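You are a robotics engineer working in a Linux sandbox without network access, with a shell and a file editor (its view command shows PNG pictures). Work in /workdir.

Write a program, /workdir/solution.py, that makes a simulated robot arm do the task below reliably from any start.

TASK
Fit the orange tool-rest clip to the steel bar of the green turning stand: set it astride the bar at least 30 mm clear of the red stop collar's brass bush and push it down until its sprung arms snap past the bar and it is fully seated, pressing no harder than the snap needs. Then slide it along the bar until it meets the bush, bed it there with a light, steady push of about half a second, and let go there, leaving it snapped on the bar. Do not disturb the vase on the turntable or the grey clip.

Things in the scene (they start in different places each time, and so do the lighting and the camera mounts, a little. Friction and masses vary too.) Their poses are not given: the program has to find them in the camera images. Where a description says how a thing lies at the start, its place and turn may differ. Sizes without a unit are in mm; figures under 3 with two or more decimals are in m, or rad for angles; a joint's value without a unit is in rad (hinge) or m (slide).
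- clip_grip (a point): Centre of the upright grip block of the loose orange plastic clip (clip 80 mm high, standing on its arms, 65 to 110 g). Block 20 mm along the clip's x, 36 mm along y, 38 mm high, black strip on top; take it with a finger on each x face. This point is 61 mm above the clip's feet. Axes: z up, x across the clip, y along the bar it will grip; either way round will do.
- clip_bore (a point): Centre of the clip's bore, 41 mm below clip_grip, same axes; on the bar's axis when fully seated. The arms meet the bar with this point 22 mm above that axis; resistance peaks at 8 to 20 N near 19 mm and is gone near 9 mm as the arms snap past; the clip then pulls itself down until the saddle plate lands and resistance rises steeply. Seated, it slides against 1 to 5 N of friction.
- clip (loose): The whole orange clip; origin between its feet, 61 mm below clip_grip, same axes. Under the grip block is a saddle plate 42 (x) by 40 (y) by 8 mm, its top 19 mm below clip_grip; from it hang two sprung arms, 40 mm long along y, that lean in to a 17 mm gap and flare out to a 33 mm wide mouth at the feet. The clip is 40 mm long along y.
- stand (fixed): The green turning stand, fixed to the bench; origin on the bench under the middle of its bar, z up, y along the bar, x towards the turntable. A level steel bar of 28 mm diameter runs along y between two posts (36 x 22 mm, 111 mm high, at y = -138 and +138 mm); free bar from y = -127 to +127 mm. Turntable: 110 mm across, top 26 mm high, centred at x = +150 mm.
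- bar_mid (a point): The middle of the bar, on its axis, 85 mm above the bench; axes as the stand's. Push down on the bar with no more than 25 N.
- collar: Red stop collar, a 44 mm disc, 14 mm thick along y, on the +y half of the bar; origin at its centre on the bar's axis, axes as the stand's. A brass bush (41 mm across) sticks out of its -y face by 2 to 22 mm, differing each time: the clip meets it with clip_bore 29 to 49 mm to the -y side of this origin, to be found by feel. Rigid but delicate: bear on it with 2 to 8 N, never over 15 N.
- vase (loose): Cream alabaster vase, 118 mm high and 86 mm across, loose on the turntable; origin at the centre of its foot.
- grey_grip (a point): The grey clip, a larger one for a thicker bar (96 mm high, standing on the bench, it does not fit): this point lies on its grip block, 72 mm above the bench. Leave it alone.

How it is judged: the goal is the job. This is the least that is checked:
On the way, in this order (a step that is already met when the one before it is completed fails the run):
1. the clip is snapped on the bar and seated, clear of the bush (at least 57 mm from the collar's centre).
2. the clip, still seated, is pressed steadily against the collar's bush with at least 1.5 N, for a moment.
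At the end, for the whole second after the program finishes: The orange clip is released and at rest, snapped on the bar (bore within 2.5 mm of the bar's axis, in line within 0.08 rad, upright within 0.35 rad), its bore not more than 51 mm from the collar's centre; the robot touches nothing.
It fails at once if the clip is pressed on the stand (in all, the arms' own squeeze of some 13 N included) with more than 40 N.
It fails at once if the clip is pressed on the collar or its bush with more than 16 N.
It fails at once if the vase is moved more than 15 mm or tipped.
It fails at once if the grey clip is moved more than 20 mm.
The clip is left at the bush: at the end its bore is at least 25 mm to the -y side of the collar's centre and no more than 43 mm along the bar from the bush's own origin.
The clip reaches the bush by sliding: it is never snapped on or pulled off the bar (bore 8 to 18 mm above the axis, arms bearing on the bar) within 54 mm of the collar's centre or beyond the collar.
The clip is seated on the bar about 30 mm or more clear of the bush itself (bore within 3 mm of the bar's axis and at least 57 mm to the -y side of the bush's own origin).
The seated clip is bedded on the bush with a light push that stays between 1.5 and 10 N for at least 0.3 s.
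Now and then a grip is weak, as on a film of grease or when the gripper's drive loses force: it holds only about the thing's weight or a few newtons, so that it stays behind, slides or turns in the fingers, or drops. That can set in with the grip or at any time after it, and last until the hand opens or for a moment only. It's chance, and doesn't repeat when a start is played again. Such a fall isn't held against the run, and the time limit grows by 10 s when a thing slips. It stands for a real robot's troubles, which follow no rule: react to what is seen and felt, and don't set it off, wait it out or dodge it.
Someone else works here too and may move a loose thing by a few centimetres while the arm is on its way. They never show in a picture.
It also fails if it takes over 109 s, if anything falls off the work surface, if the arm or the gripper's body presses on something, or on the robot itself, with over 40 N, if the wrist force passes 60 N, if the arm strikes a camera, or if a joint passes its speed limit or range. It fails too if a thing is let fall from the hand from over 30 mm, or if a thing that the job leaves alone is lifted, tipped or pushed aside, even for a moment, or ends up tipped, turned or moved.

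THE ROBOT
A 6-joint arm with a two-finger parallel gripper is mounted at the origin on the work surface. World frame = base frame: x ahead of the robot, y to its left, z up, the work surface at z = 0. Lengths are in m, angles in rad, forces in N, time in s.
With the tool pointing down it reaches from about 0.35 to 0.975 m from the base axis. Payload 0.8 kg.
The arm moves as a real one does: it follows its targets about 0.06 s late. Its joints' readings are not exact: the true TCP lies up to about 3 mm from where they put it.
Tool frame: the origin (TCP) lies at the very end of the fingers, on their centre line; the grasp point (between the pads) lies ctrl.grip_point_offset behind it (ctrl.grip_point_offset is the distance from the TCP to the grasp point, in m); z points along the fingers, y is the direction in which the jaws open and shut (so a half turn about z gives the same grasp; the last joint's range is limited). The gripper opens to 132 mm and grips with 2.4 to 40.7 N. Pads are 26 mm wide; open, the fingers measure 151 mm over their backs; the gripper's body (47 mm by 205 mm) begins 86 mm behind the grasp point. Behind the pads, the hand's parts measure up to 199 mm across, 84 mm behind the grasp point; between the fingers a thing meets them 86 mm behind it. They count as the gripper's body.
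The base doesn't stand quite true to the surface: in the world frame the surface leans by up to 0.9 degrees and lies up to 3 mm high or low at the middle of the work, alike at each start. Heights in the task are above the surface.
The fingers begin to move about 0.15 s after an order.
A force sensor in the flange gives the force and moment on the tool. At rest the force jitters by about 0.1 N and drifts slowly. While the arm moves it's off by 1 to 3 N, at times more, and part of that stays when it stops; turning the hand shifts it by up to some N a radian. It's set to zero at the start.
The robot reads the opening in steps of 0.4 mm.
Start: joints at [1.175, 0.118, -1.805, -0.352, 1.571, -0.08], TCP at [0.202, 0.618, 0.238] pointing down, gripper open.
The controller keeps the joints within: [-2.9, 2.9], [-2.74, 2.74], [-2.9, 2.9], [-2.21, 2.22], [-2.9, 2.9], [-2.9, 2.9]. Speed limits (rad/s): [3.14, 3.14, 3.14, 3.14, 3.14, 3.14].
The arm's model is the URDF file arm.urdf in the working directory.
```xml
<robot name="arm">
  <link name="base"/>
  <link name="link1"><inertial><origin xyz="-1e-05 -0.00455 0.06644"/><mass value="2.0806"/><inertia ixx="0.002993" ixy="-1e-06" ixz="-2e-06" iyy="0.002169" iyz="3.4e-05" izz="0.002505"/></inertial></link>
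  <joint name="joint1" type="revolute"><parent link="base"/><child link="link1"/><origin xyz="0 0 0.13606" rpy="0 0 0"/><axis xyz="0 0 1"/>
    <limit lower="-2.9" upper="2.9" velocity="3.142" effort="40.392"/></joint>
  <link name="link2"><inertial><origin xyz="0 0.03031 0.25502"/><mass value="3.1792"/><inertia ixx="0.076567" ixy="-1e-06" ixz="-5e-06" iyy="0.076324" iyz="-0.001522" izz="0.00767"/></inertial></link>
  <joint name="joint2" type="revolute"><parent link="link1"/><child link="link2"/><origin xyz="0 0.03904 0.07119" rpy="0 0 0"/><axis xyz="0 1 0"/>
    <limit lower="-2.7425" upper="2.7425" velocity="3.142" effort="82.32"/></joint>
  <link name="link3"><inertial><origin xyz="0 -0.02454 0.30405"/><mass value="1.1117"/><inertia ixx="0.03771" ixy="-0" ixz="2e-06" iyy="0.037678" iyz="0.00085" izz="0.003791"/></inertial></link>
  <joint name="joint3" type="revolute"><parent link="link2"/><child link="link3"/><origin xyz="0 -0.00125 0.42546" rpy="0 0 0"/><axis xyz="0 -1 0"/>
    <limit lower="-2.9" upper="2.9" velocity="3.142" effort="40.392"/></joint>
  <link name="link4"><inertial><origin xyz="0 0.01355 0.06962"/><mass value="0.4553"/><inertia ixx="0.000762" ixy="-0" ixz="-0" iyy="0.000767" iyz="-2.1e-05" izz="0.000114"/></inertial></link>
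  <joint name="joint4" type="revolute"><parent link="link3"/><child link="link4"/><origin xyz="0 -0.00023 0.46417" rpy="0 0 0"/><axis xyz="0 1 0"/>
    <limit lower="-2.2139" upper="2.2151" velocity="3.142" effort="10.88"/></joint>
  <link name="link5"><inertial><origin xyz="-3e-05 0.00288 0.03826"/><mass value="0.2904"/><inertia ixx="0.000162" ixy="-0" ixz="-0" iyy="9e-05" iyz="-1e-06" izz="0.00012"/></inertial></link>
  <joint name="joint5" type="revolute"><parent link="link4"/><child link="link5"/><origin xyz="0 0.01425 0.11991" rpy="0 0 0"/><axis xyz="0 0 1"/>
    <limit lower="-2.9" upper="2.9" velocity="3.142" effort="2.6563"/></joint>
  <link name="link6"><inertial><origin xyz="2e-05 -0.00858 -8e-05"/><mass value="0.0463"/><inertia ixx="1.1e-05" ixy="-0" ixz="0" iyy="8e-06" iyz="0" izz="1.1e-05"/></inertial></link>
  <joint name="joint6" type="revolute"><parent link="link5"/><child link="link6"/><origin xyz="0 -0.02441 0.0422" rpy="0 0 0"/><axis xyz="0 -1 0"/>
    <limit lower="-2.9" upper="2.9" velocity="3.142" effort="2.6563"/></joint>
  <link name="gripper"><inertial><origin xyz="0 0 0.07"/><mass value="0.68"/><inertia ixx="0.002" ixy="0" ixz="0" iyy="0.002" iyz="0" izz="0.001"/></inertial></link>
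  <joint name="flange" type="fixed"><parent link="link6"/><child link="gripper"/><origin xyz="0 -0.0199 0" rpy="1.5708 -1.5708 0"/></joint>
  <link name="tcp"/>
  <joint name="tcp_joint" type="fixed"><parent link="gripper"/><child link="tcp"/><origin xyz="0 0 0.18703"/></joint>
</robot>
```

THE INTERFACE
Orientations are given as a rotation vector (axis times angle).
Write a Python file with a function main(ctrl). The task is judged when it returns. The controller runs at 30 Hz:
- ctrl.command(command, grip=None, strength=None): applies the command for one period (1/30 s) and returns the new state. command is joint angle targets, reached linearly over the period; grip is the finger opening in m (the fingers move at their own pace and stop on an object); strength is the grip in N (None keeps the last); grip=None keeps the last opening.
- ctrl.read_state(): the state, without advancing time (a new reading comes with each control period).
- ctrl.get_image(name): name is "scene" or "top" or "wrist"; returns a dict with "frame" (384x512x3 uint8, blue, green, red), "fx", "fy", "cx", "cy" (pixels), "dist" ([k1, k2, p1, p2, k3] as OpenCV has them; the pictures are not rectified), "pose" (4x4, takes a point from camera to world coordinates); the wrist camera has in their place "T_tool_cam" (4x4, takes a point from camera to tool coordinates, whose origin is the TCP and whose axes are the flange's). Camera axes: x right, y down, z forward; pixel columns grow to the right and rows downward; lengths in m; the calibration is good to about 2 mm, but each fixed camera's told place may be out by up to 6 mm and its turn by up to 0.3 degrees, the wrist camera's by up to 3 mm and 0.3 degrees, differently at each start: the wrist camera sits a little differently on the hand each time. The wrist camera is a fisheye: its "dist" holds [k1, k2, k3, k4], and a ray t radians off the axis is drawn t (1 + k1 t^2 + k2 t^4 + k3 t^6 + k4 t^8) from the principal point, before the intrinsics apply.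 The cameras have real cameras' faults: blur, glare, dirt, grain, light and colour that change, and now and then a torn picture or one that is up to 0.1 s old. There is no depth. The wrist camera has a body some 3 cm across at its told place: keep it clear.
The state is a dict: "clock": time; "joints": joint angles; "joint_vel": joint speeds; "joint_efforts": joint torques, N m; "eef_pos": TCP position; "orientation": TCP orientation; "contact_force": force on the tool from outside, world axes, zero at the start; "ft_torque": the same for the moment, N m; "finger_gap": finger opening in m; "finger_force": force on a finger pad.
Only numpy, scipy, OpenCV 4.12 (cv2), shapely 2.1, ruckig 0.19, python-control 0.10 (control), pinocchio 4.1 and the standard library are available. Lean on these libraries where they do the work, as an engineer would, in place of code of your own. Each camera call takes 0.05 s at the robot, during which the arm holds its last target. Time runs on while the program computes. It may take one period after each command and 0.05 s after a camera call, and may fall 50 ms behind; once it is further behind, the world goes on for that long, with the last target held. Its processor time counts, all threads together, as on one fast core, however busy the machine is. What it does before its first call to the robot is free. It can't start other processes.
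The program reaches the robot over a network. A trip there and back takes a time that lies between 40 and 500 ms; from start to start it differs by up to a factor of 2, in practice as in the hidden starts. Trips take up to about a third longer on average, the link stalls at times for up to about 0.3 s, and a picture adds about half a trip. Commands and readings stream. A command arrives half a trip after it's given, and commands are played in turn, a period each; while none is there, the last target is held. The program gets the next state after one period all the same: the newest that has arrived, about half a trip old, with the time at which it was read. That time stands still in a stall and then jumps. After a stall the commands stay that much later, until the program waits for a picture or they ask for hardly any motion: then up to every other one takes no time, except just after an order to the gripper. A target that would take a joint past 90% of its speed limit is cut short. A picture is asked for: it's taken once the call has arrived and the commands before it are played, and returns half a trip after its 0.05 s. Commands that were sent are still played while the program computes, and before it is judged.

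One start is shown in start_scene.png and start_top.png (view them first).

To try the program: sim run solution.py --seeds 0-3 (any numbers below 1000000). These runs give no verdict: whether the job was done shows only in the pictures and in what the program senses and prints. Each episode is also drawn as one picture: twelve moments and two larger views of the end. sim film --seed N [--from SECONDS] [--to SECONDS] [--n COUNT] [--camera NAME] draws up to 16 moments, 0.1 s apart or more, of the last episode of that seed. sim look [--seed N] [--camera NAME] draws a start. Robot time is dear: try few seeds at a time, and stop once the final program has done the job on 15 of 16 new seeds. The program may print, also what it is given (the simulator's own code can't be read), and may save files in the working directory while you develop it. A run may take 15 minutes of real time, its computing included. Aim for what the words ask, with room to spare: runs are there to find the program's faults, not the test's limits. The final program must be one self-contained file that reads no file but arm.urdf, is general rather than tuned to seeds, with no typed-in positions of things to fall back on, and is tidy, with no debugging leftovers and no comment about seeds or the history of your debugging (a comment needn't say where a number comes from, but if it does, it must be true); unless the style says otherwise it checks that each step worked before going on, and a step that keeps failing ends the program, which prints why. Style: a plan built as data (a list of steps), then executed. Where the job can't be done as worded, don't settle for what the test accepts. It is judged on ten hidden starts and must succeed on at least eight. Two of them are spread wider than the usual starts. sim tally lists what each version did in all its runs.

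View /workdir/start_scene.png

View /workdir/start_top.png

```bash
cd /workdir; ls -la; cat arm.urdf; sim --help; sim run --help; sim look --help; sim film --help; nproc; python3 -V; python3 -c "import matplotlib"
```

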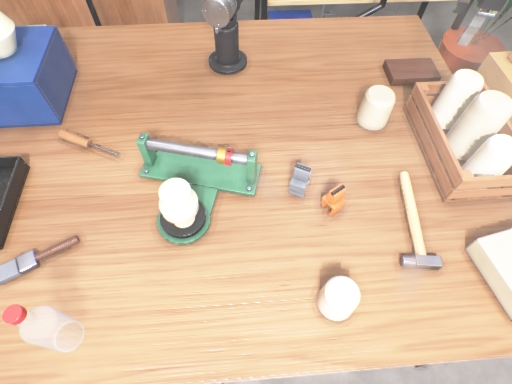

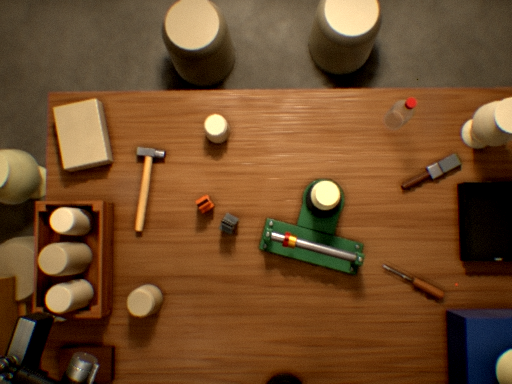

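```text
total 532
drwxr-xr-x  3 agent agent   4096 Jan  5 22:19 .
drwxr-xr-x 23 root  root    4096 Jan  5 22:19 ..
-rw-r--r--  1 agent agent   3028 Jan  1  1970 arm.urdf
drwxr-xr-x  2 agent agent   4096 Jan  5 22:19 pics
-rw-r--r--  1 agent agent 218235 Jan  1  1970 start_scene.png
-rw-r--r--  1 agent agent 305457 Jan  1  1970 start_top.png
<robot name="arm">
  <link name="base"/>
  <link name="link1"><inertial><origin xyz="-1e-05 -0.00455 0.06644"/><mass value="2.0806"/><inertia ixx="0.002993" ixy="-1e-06" ixz="-2e-06" iyy="0.002169" iyz="3.4e-05" izz="0.002505"/></inertial></link>
  <joint name="joint1" type="revolute"><parent link="base"/><child link="link1"/><origin xyz="0 0 0.13606" rpy="0 0 0"/><axis xyz="0 0 1"/>
    <limit lower="-2.9" upper="2.9" velocity="3.142" effort="40.392"/></joint>
  <link name="link2"><inertial><origin xyz="0 0.03031 0.25502"/><mass value="3.1792"/><inertia ixx="0.076567" ixy="-1e-06" ixz="-5e-06" iyy="0.076324" iyz="-0.001522" izz="0.00767"/></inertial></link>
  <joint name="joint2" type="revolute"><parent link="link1"/><child link="link2"/><origin xyz="0 0.03904 0.07119" rpy="0 0 0"/><axis xyz="0 1 0"/>
    <limit lower="-2.7425" upper="2.7425" velocity="3.142" effort="82.32"/></joint>
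  <link name="link3"><inertial><origin xyz="0 -0.02454 0.30405"/><mass value="1.1117"/><inertia ixx="0.03771" ixy="-0" ixz="2e-06" iyy="0.037678" iyz="0.00085" izz="0.003791"/></inertial></link>
  <joint name="joint3" type="revolute"><parent link="link2"/><child link="link3"/><origin xyz="0 -0.00125 0.42546" rpy="0 0 0"/><axis xyz="0 -1 0"/>
    <limit lower="-2.9" upper="2.9" velocity="3.142" effort="40.392"/></joint>
  <link name="link4"><inertial><origin xyz="0 0.01355 0.06962"/><mass value="0.4553"/><inertia ixx="0.000762" ixy="-0" ixz="-0" iyy="0.000767" iyz="-2.1e-05" izz="0.000114"/></inertial></link>
  <joint name="joint4" type="revolute"><parent link="link3"/><child link="link4"/><origin xyz="0 -0.00023 0.46417" rpy="0 0 0"/><axis xyz="0 1 0"/>
    <limit lower="-2.2139" upper="2.2151" velocity="3.142" effort="10.88"/></joint>
  <link name="link5"><inertial><origin xyz="-3e-05 0.00288 0.03826"/><mass value="0.2904"/><inertia ixx="0.000162" ixy="-0" ixz="-0" iyy="9e-05" iyz="-1e-06" izz="0.00012"/></inertial></link>
  <joint name="joint5" type="revolute"><parent link="link4"/><child link="link5"/><origin xyz="0 0.01425 0.11991" rpy="0 0 0"/><axis xyz="0 0 1"/>
    <limit lower="-2.9" upper="2.9" velocity="3.142" effort="2.6563"/></joint>
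  <link name="link6"><inertial><origin xyz="2e-05 -0.00858 -8e-05"/><mass value="0.0463"/><inertia ixx="1.1e-05" ixy="-0" ixz="0" iyy="8e-06" iyz="0" izz="1.1e-05"/></inertial></link>
  <joint name="joint6" type="revolute"><parent link="link5"/><child link="link6"/><origin xyz="0 -0.02441 0.0422" rpy="0 0 0"/><axis xyz="0 -1 0"/>
    <limit lower="-2.9" upper="2.9" velocity="3.142" effort="2.6563"/></joint>
  <link name="gripper"><inertial><origin xyz="0 0 0.07"/><mass value="0.68"/><inertia ixx="0.002" ixy="0" ixz="0" iyy="0.002" iyz="0" izz="0.001"/></inertial></link>
  <joint name="flange" type="fixed"><parent link="link6"/><child link="gripper"/><origin xyz="0 -0.0199 0" rpy="1.5708 -1.5708 0"/></joint>
  <link name="tcp"/>
  <joint name="tcp_joint" type="fixed"><parent link="gripper"/><child link="tcp"/><origin xyz="0 0 0.18703"/></joint>
</robot>usage: sim [-h] {run,look,film,tally} ...

positional arguments:
  {run,look,film,tally}

options:
  -h, --help            show this help message and exit
usage: sim run [-h] [--seeds SEEDS] [--film] program

positional arguments:
  program

options:
  -h, --help     show this help message and exit
  --seeds SEEDS
  --film
usage: sim look [-h] [--seed SEED] [--camera CAMERA]

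options:
  -h, --help       show this help message and exit
  --seed SEED
  --camera CAMERA
usage: sim film [-h] [--seed SEED] [--from START] [--to STOP] [--n N]
                [--camera CAMERA]

options:
  -h, --help       show this help message and exit
  --seed SEED
  --from START
  --to STOP
  --n N
  --camera CAMERA
4
Python 3.13.15
```

```bash
cd /workdir; sim tally; for s in 0 1 2; do sim look --seed $s; done; sim look --seed 0 --camera wrist; ls pics
```

```text
no runs yet
picture: /workdir/pics/look_1.png
picture: /workdir/pics/look_2.png
picture: /workdir/pics/look_3.png
picture: /workdir/pics/look_4.png
look_1.png
look_2.png
look_3.png
look_4.png
```

View /workdir/pics/look_1.png

View /workdir/pics/look_2.png

View /workdir/pics/look_3.png

View /workdir/pics/look_4.png

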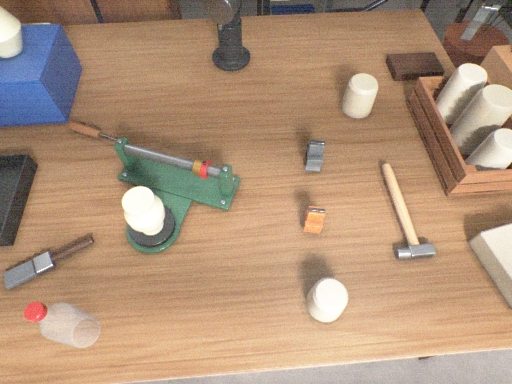

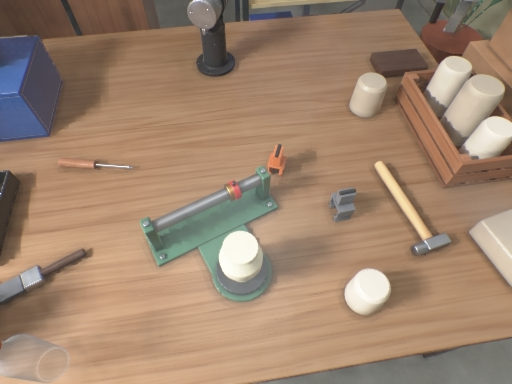

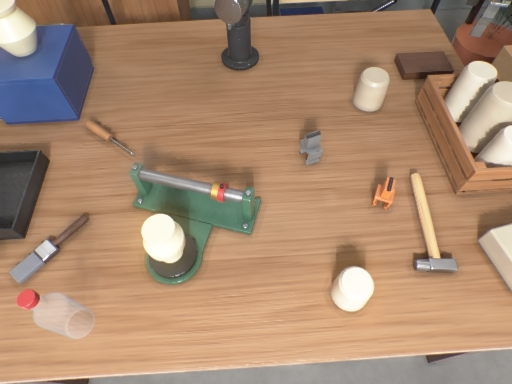

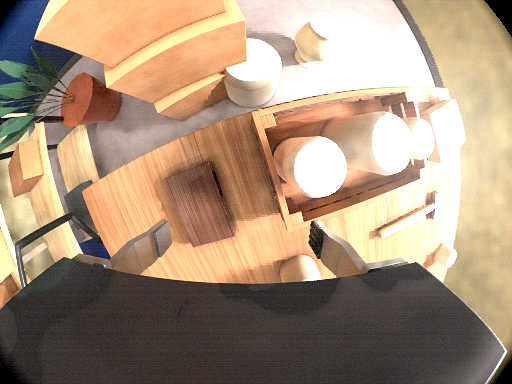

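```bash
cd /workdir; mkdir -p dev data; cat > dev/probe0.py <<'E'
import pickle, time, os, numpy as np
def main(ctrl):
    s=ctrl.read_state(); print(s, ctrl.grip_point_offset, [a for a in dir(ctrl) if not a.startswith('_')])
    out={}
    for n in ("scene","top","wrist"):
        im=ctrl.get_image(n); out[n]=im
        print(n,{k:(np.round(v,4).tolist()) for k,v in im.items() if k!='frame'}, ctrl.read_state()['clock'])
    for i in range(10):
        s2=ctrl.command(s['joints']); print(round(s2['clock'],3),np.round(s2['contact_force'],2),np.round(s2['joints'],4))
    k=len([f for f in os.listdir('/workdir/data') if f.startswith('p0')])
    name='/workdir/data/p0_%d.pkl'%(int(out['top']['frame'].sum())%100000)
    print(name)
    pickle.dump(out,open(name,'wb'))
E
sim run dev/probe0.py --seeds 0-1; ls data
```

```text
seed 0: ran (3.21 s)
  peaks (forces smoothed over 0.04 s; joint_speed as a share of its limit): {'wrist_N': 1.91, 'joint_speed': 0.04}
  printed:
    {'clock': 0.0, 'joints': array([ 1.17309835,  0.11818726, -1.81733049, -0.3378526 ,  1.57037479,
           -0.08025471]), 'joint_vel': array([-2.05160041e-06, -1.19987928e-02,  3.71818159e-02, -3.75179607e-02,
            5.00803379e-03, -9.39073250e-04]), 'joint_efforts': array([ 6.96854965e-02, -1.81375330e+01,  1.05646364e+01, -1.72724057e+00,
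           -5.75719708e-03,  1.20536380e-02]), 'eef_pos': array([0.20005475, 0.60974899, 0.22856597]), 'orientation': array([ 2.53286125,  1.8338956 , -0.03555287]), 'contact_force': array([0., 0., 0.]), 'ft_torque': array([-3.42851490e-05, -4.82403000e-04,  2.91810592e-04]), 'finger_force': 0.0, 'finger_gap': 0.13244} 0.0115 ['Unreachable', 'command', 'get_image', 'grip_point_offset', 'read_state']
    scene {'fx': 345.864, 'fy': 345.44, 'cx': 254.46, 'cy': 193.212, 'dist': [-0.0535, 0.0622, 0.0, 0.0009, -0.0204], 'pose': [[0.083, 0.8518, -0.5172, 0.9974], [0.9965, -0.0664, 0.0505, -0.0083], [0.0087, -0.5196, -0.8544, 0.7639], [0.0, 0.0, 0.0, 1.0]]} 0.3167
    top {'fx': 487.04, 'fy': 487.04, 'cx': 267.66, 'cy': 199.82, 'dist': [-0.0148, 0.0, 0.0, 0.0, 0.0], 'pose': [[-0.0074, -0.9967, 0.0813, 0.4741], [-1.0, 0.0075, 0.0014, 0.0168], [-0.002, -0.0813, -0.9967, 1.4988], [0.0, 0.0, 0.0, 1.0]]} 0.825
    wrist {'fx': 196.928, 'fy': 196.9472, 'cx': 250.2392, 'cy': 201.9608, 'dist': [-0.0232, 0.0018, -0.0002, -0.0006], 'T_tool_cam': [[-0.0001, -0.9701, -0.2428, 0.0687], [1.0, -0.0003, 0.0006, 0.0119], [-0.0007, -0.2428, 0.9701, -0.1675], [0.0, 0.0, 0.0, 1.0]]} 1.2583
    1.292 [-0.36 -0.62 -0.39] [ 1.1731  0.1181 -1.8179 -0.3372  1.5705 -0.0802]
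    1.325 [-0.56 -0.33 -0.95] [ 1.1731  0.1183 -1.8186 -0.3364  1.5705 -0.0802]
    1.358 [-0.47 -0.56 -1.06] [ 1.1731  0.1184 -1.8188 -0.3361  1.5705 -0.0802]
    1.375 [-0.17 -0.28 -1.15] [ 1.1731  0.1184 -1.8187 -0.3363  1.5705 -0.0802]
    1.408 [ 0.09  0.43 -0.86] [ 1.1731  0.1182 -1.8181 -0.337   1.5705 -0.0802]
    1.442 [-0.31 -0.12 -0.54] [ 1.1731  0.118  -1.8176 -0.3376  1.5705 -0.0802]
    1.475 [-0.28  0.04 -0.46] [ 1.1731  0.118  -1.8176 -0.3375  1.5705 -0.0802]
    1.575 [-0.31 -0.02 -0.85] [ 1.1731  0.1183 -1.8187 -0.3363  1.5705 -0.0802]
    1.592 [-0.32  0.06 -0.53] [ 1.1731  0.1183 -1.8185 -0.3366  1.5705 -0.0802]
    1.625 [0.11 0.96 1.06] [ 1.173   0.1178 -1.8183 -0.3359  1.5708 -0.0802]
    /workdir/data/p0_17421.pkl
seed 1: ran (3.98 s)
  peaks (forces smoothed over 0.04 s; joint_speed as a share of its limit): {'wrist_N': 1.96, 'joint_speed': 0.05}
  printed:
    {'clock': 0.0, 'joints': array([ 1.17311929,  0.11820645, -1.8173597 , -0.33787344,  1.5703807 ,
           -0.08019932]), 'joint_vel': array([-0.00098003, -0.01130939,  0.0373904 , -0.03698823,  0.00772944,
            0.00029491]), 'joint_efforts': array([  0.07621444, -18.17701352,  10.57953769,  -1.72276936,
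             0.02751287,   0.02804777]), 'eef_pos': array([0.20003824, 0.60974781, 0.22853973]), 'orientation': array([ 2.53288432,  1.83384566, -0.03559351]), 'contact_force': array([0., 0., 0.]), 'ft_torque': array([0.00559133, 0.00372734, 0.00210687]), 'finger_force': 0.0, 'finger_gap': 0.13244} 0.0115 ['Unreachable', 'command', 'get_image', 'grip_point_offset', 'read_state']
    scene {'fx': 345.864, 'fy': 345.44, 'cx': 254.46, 'cy': 193.212, 'dist': [-0.0535, 0.0622, 0.0, 0.0009, -0.0204], 'pose': [[0.1528, 0.83, -0.5364, 1.0007], [0.9882, -0.1235, 0.0904, -0.0319], [0.0088, -0.5439, -0.8391, 0.7271], [0.0, 0.0, 0.0, 1.0]]} 0.4667
    top {'fx': 487.04, 'fy': 487.04, 'cx': 267.66, 'cy': 199.82, 'dist': [-0.0148, 0.0, 0.0, 0.0, 0.0], 'pose': [[-0.0205, -0.9959, 0.0879, 0.4556], [-0.9998, 0.0209, 0.0037, 0.027], [-0.0055, -0.0878, -0.9961, 1.5205], [0.0, 0.0, 0.0, 1.0]]} 1.225
    wrist {'fx': 196.928, 'fy': 196.9472, 'cx': 250.2392, 'cy': 201.9608, 'dist': [-0.0232, 0.0018, -0.0002, -0.0006], 'T_tool_cam': [[-0.0001, -0.9701, -0.2428, 0.0687], [1.0, -0.0003, 0.0006, 0.0119], [-0.0007, -0.2428, 0.9701, -0.1675], [0.0, 0.0, 0.0, 1.0]]} 1.925
    1.958 [-0.07 -0.57 -0.5 ] [ 1.1731  0.1183 -1.8186 -0.3364  1.5705 -0.0802]
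    1.967 [-0.28 -0.07 -0.49] [ 1.1731  0.1183 -1.8187 -0.3364  1.5705 -0.0802]
    1.967 [-0.28 -0.07 -0.49] [ 1.1731  0.1183 -1.8187 -0.3364  1.5705 -0.0802]
    1.967 [-0.28 -0.07 -0.49] [ 1.1731  0.1183 -1.8187 -0.3364  1.5705 -0.0802]
    1.967 [-0.28 -0.07 -0.49] [ 1.1731  0.1183 -1.8187 -0.3364  1.5705 -0.0802]
    1.992 [-0.19  0.02 -0.45] [ 1.1731  0.1183 -1.8185 -0.3366  1.5705 -0.0802]
    2.025 [-0.11 -0.1  -0.25] [ 1.1731  0.1181 -1.818  -0.3371  1.5705 -0.0802]
    2.058 [-0.23 -0.03 -0.18] [ 1.1731  0.118  -1.8177 -0.3374  1.5705 -0.0802]
    2.092 [ 0.05  0.05 -0.47] [ 1.1731  0.1181 -1.8178 -0.3373  1.5705 -0.0802]
    2.125 [-0.01 -0.12 -0.41] [ 1.1731  0.1182 -1.8183 -0.3368  1.5705 -0.0802]
    /workdir/data/p0_68097.pkl
seed 0 drawn, picture: /workdir/pics/film_2_0.png
seed 1 drawn, picture: /workdir/pics/film_2_1.png
2 run
p0_17421.pkl
p0_68097.pkl
```

```bash
cd /workdir; mkdir -p looks; time (for s in $(seq 0 23); do for c in top scene; do f=$(sim look --seed $s --camera $c | awk '{print $2}'); mv $f looks/${c}_$s.png; done; done); cat > dev/mont.py <<'E'
import cv2,numpy as np
for c in('top','scene'):
    ims=[cv2.imread(f'looks/{c}_{s}.png') for s in range(24)]
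    ims=[i[110:350,90:450] if c=='top' else i[80:320,80:440] for i in ims]
    cv2.imwrite(f'pics/m_{c}.png',np.vstack([np.hstack(ims[i*4:i*4+4]) for i in range(6)]))
E
python3 dev/mont.py; sim tally
```

View /workdir/pics/m_top.png

View /workdir/pics/m_scene.png

```text
version 1, dev/probe0.py: 2 runs, on seeds 0-1; peak wrist force 2 N, highest fall 0 mm, largest shift of a thing to be left alone 0 mm
The program as it stands hasn't run.

real	0m42.445s
user	0m1.076s
sys	0m0.249s
```

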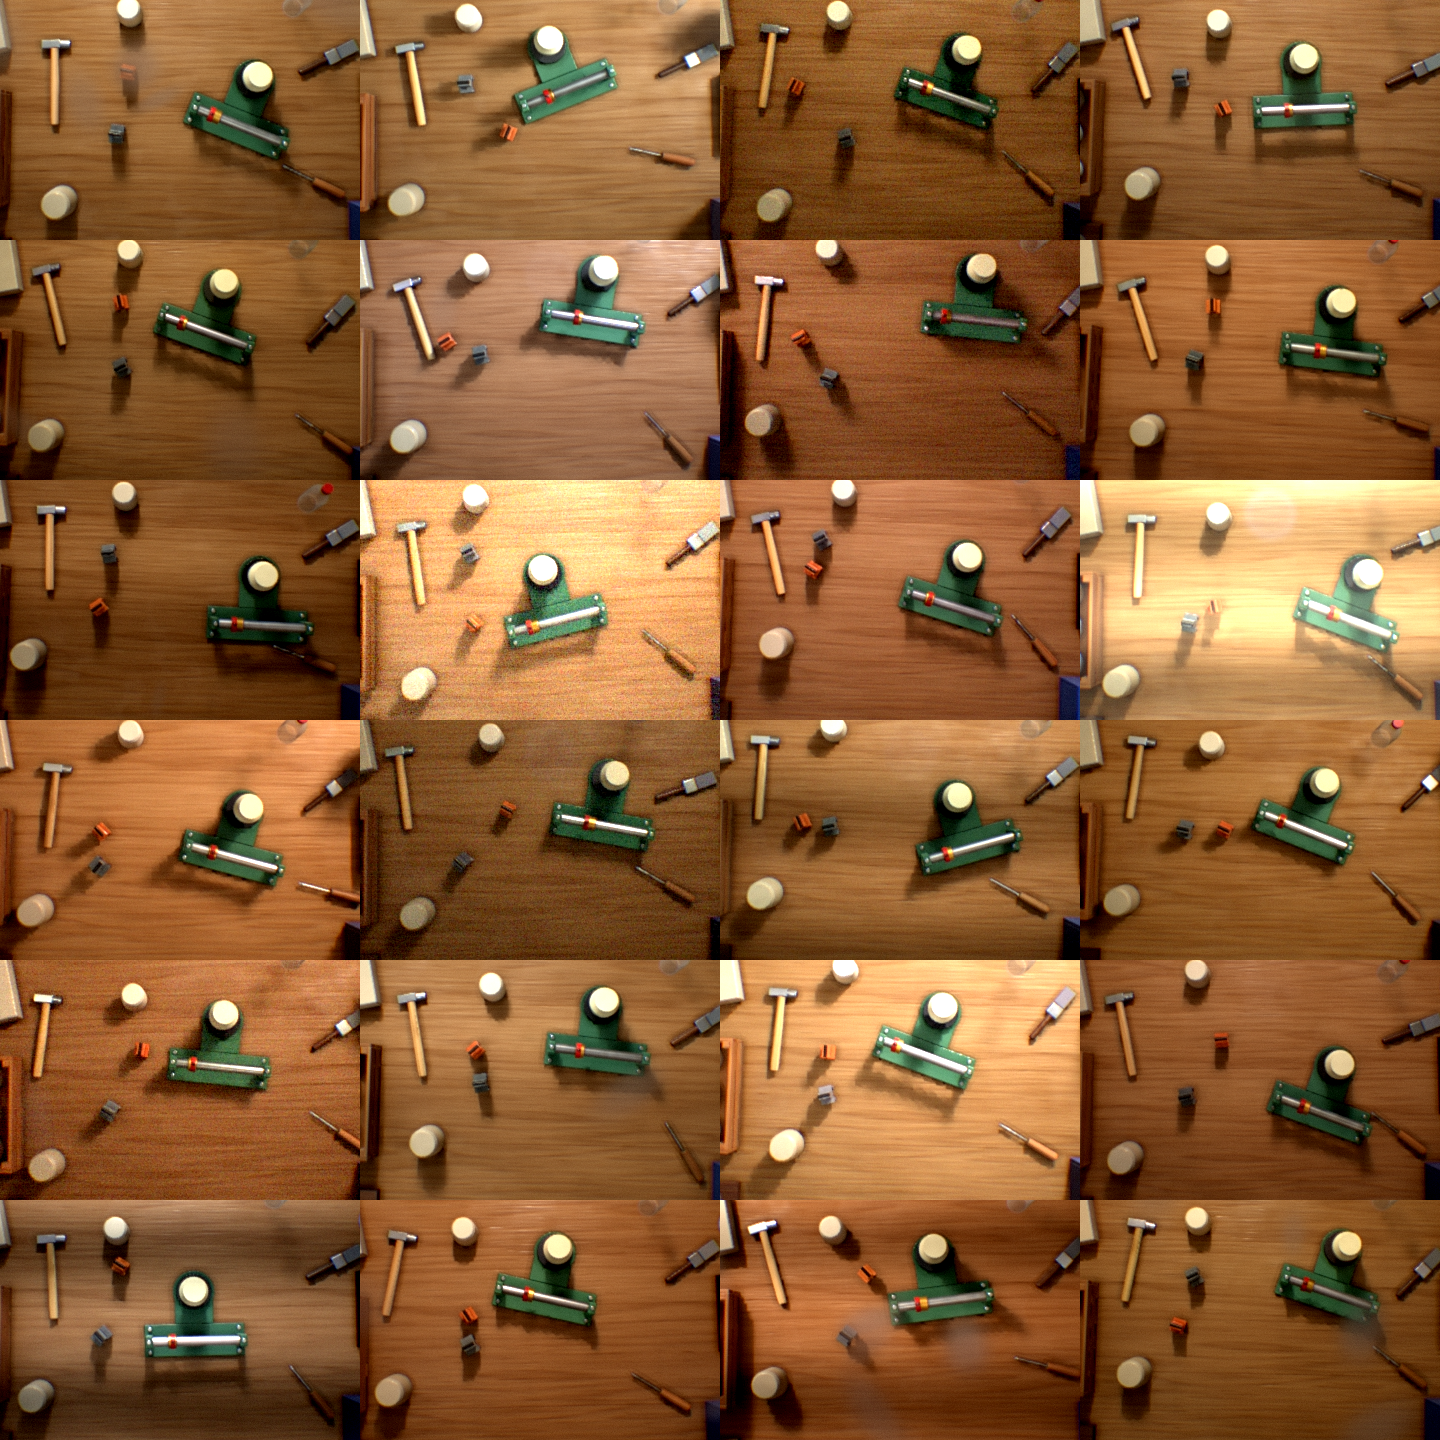

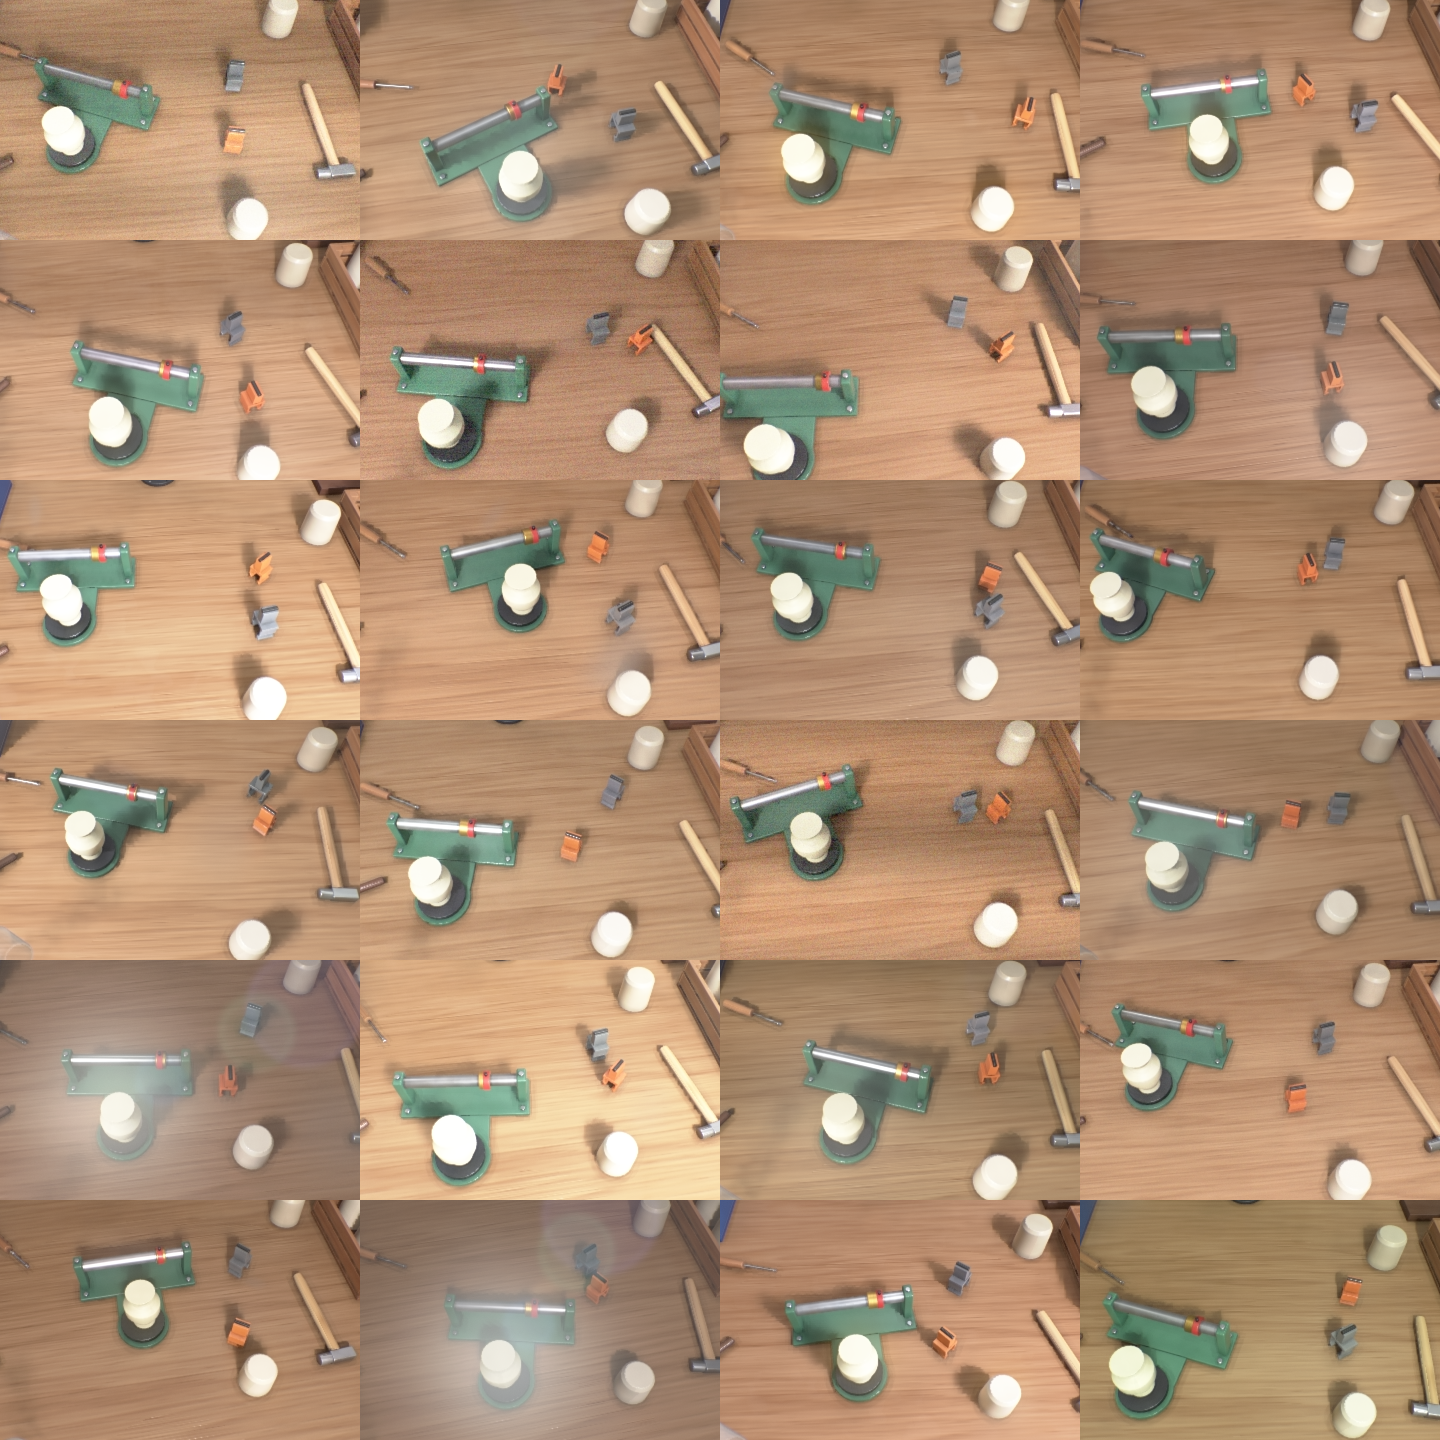

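```bash
cd /workdir; cat > dev/base.py <<'E'
import numpy as np, cv2, pinocchio as pin
from scipy.spatial.transform import Rotation as Rot
class View:
    def __init__(s, im, T_tool=None):
        s.img=im['frame']; s.K=np.array([[im['fx'],0,im['cx']],[0,im['fy'],im['cy']],[0,0,1.]]); s.d=np.array(im['dist'],float)
        s.fish='T_tool_cam' in im
        s.T=T_tool@np.array(im['T_tool_cam']) if s.fish else np.array(im['pose'])
    def project(s,P):
        P=np.asarray(P,float); c=((P.reshape(-1,3)-s.T[:3,3])@s.T[:3,:3]).reshape(-1,1,3)
        f=cv2.fisheye.projectPoints if s.fish else cv2.projectPoints
        return f(c,np.zeros(3),np.zeros(3),s.K,s.d)[0].reshape(P.shape[:-1]+(2,))
    def ortho(s,xs,ys,z,img=None):
        X,Y=np.meshgrid(xs,ys,indexing='ij'); uv=s.project(np.stack([X,Y,X*0+z],-1)).astype(np.float32)
        return cv2.remap(s.img if img is None else img,uv[...,0],uv[...,1],cv2.INTER_LINEAR)
E
cat > dev/t1.py <<'E'
import pickle,glob,sys,time; sys.path.insert(0,'dev')
from base import *
rows=[]
for f in sorted(glob.glob('data/p0*')):
    d=pickle.load(open(f,'rb'))
    xs=np.arange(0.3,0.9,0.001); ys=np.arange(-0.4,0.35,0.001)
    t=time.time()
    rows.append(np.hstack([View(d[n]).ortho(xs,ys,0.012) for n in('top','scene')])); print(time.time()-t)
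cv2.imwrite('pics/a.png',np.vstack(rows))
def orange(img):
    L=np.log(cv2.GaussianBlur(img,(0,0),1.2).astype(np.float32)+12)
    lab=cv2.cvtColor(cv2.GaussianBlur(img,(0,0),1.2),cv2.COLOR_BGR2Lab)
    a=lab[...,1]; return a.astype(np.float32)-cv2.medianBlur(a,51)
for c in('top','scene'):
    ims=[np.clip(orange(cv2.imread(f'looks/{c}_{s}.png'))*10,0,255).astype(np.uint8) for s in range(24)]
    ims=[i[110:350,90:450] if c=='top' else i[80:320,80:440] for i in ims]
    cv2.imwrite(f'pics/o_{c}.png',cv2.resize(np.vstack([np.hstack(ims[i*4:i*4+4]) for i in range(6)]),None,fx=.6,fy=.6,interpolation=cv2.INTER_AREA))
cv2.imwrite('pics/b.png',np.hstack([cv2.imread(f'pics/o_{c}.png') for c in ('top','scene')]))
E
python3 dev/t1.py
```

View /workdir/pics/a.png

View /workdir/pics/b.png

```text
0.36952900886535645
0.20283985137939453
```

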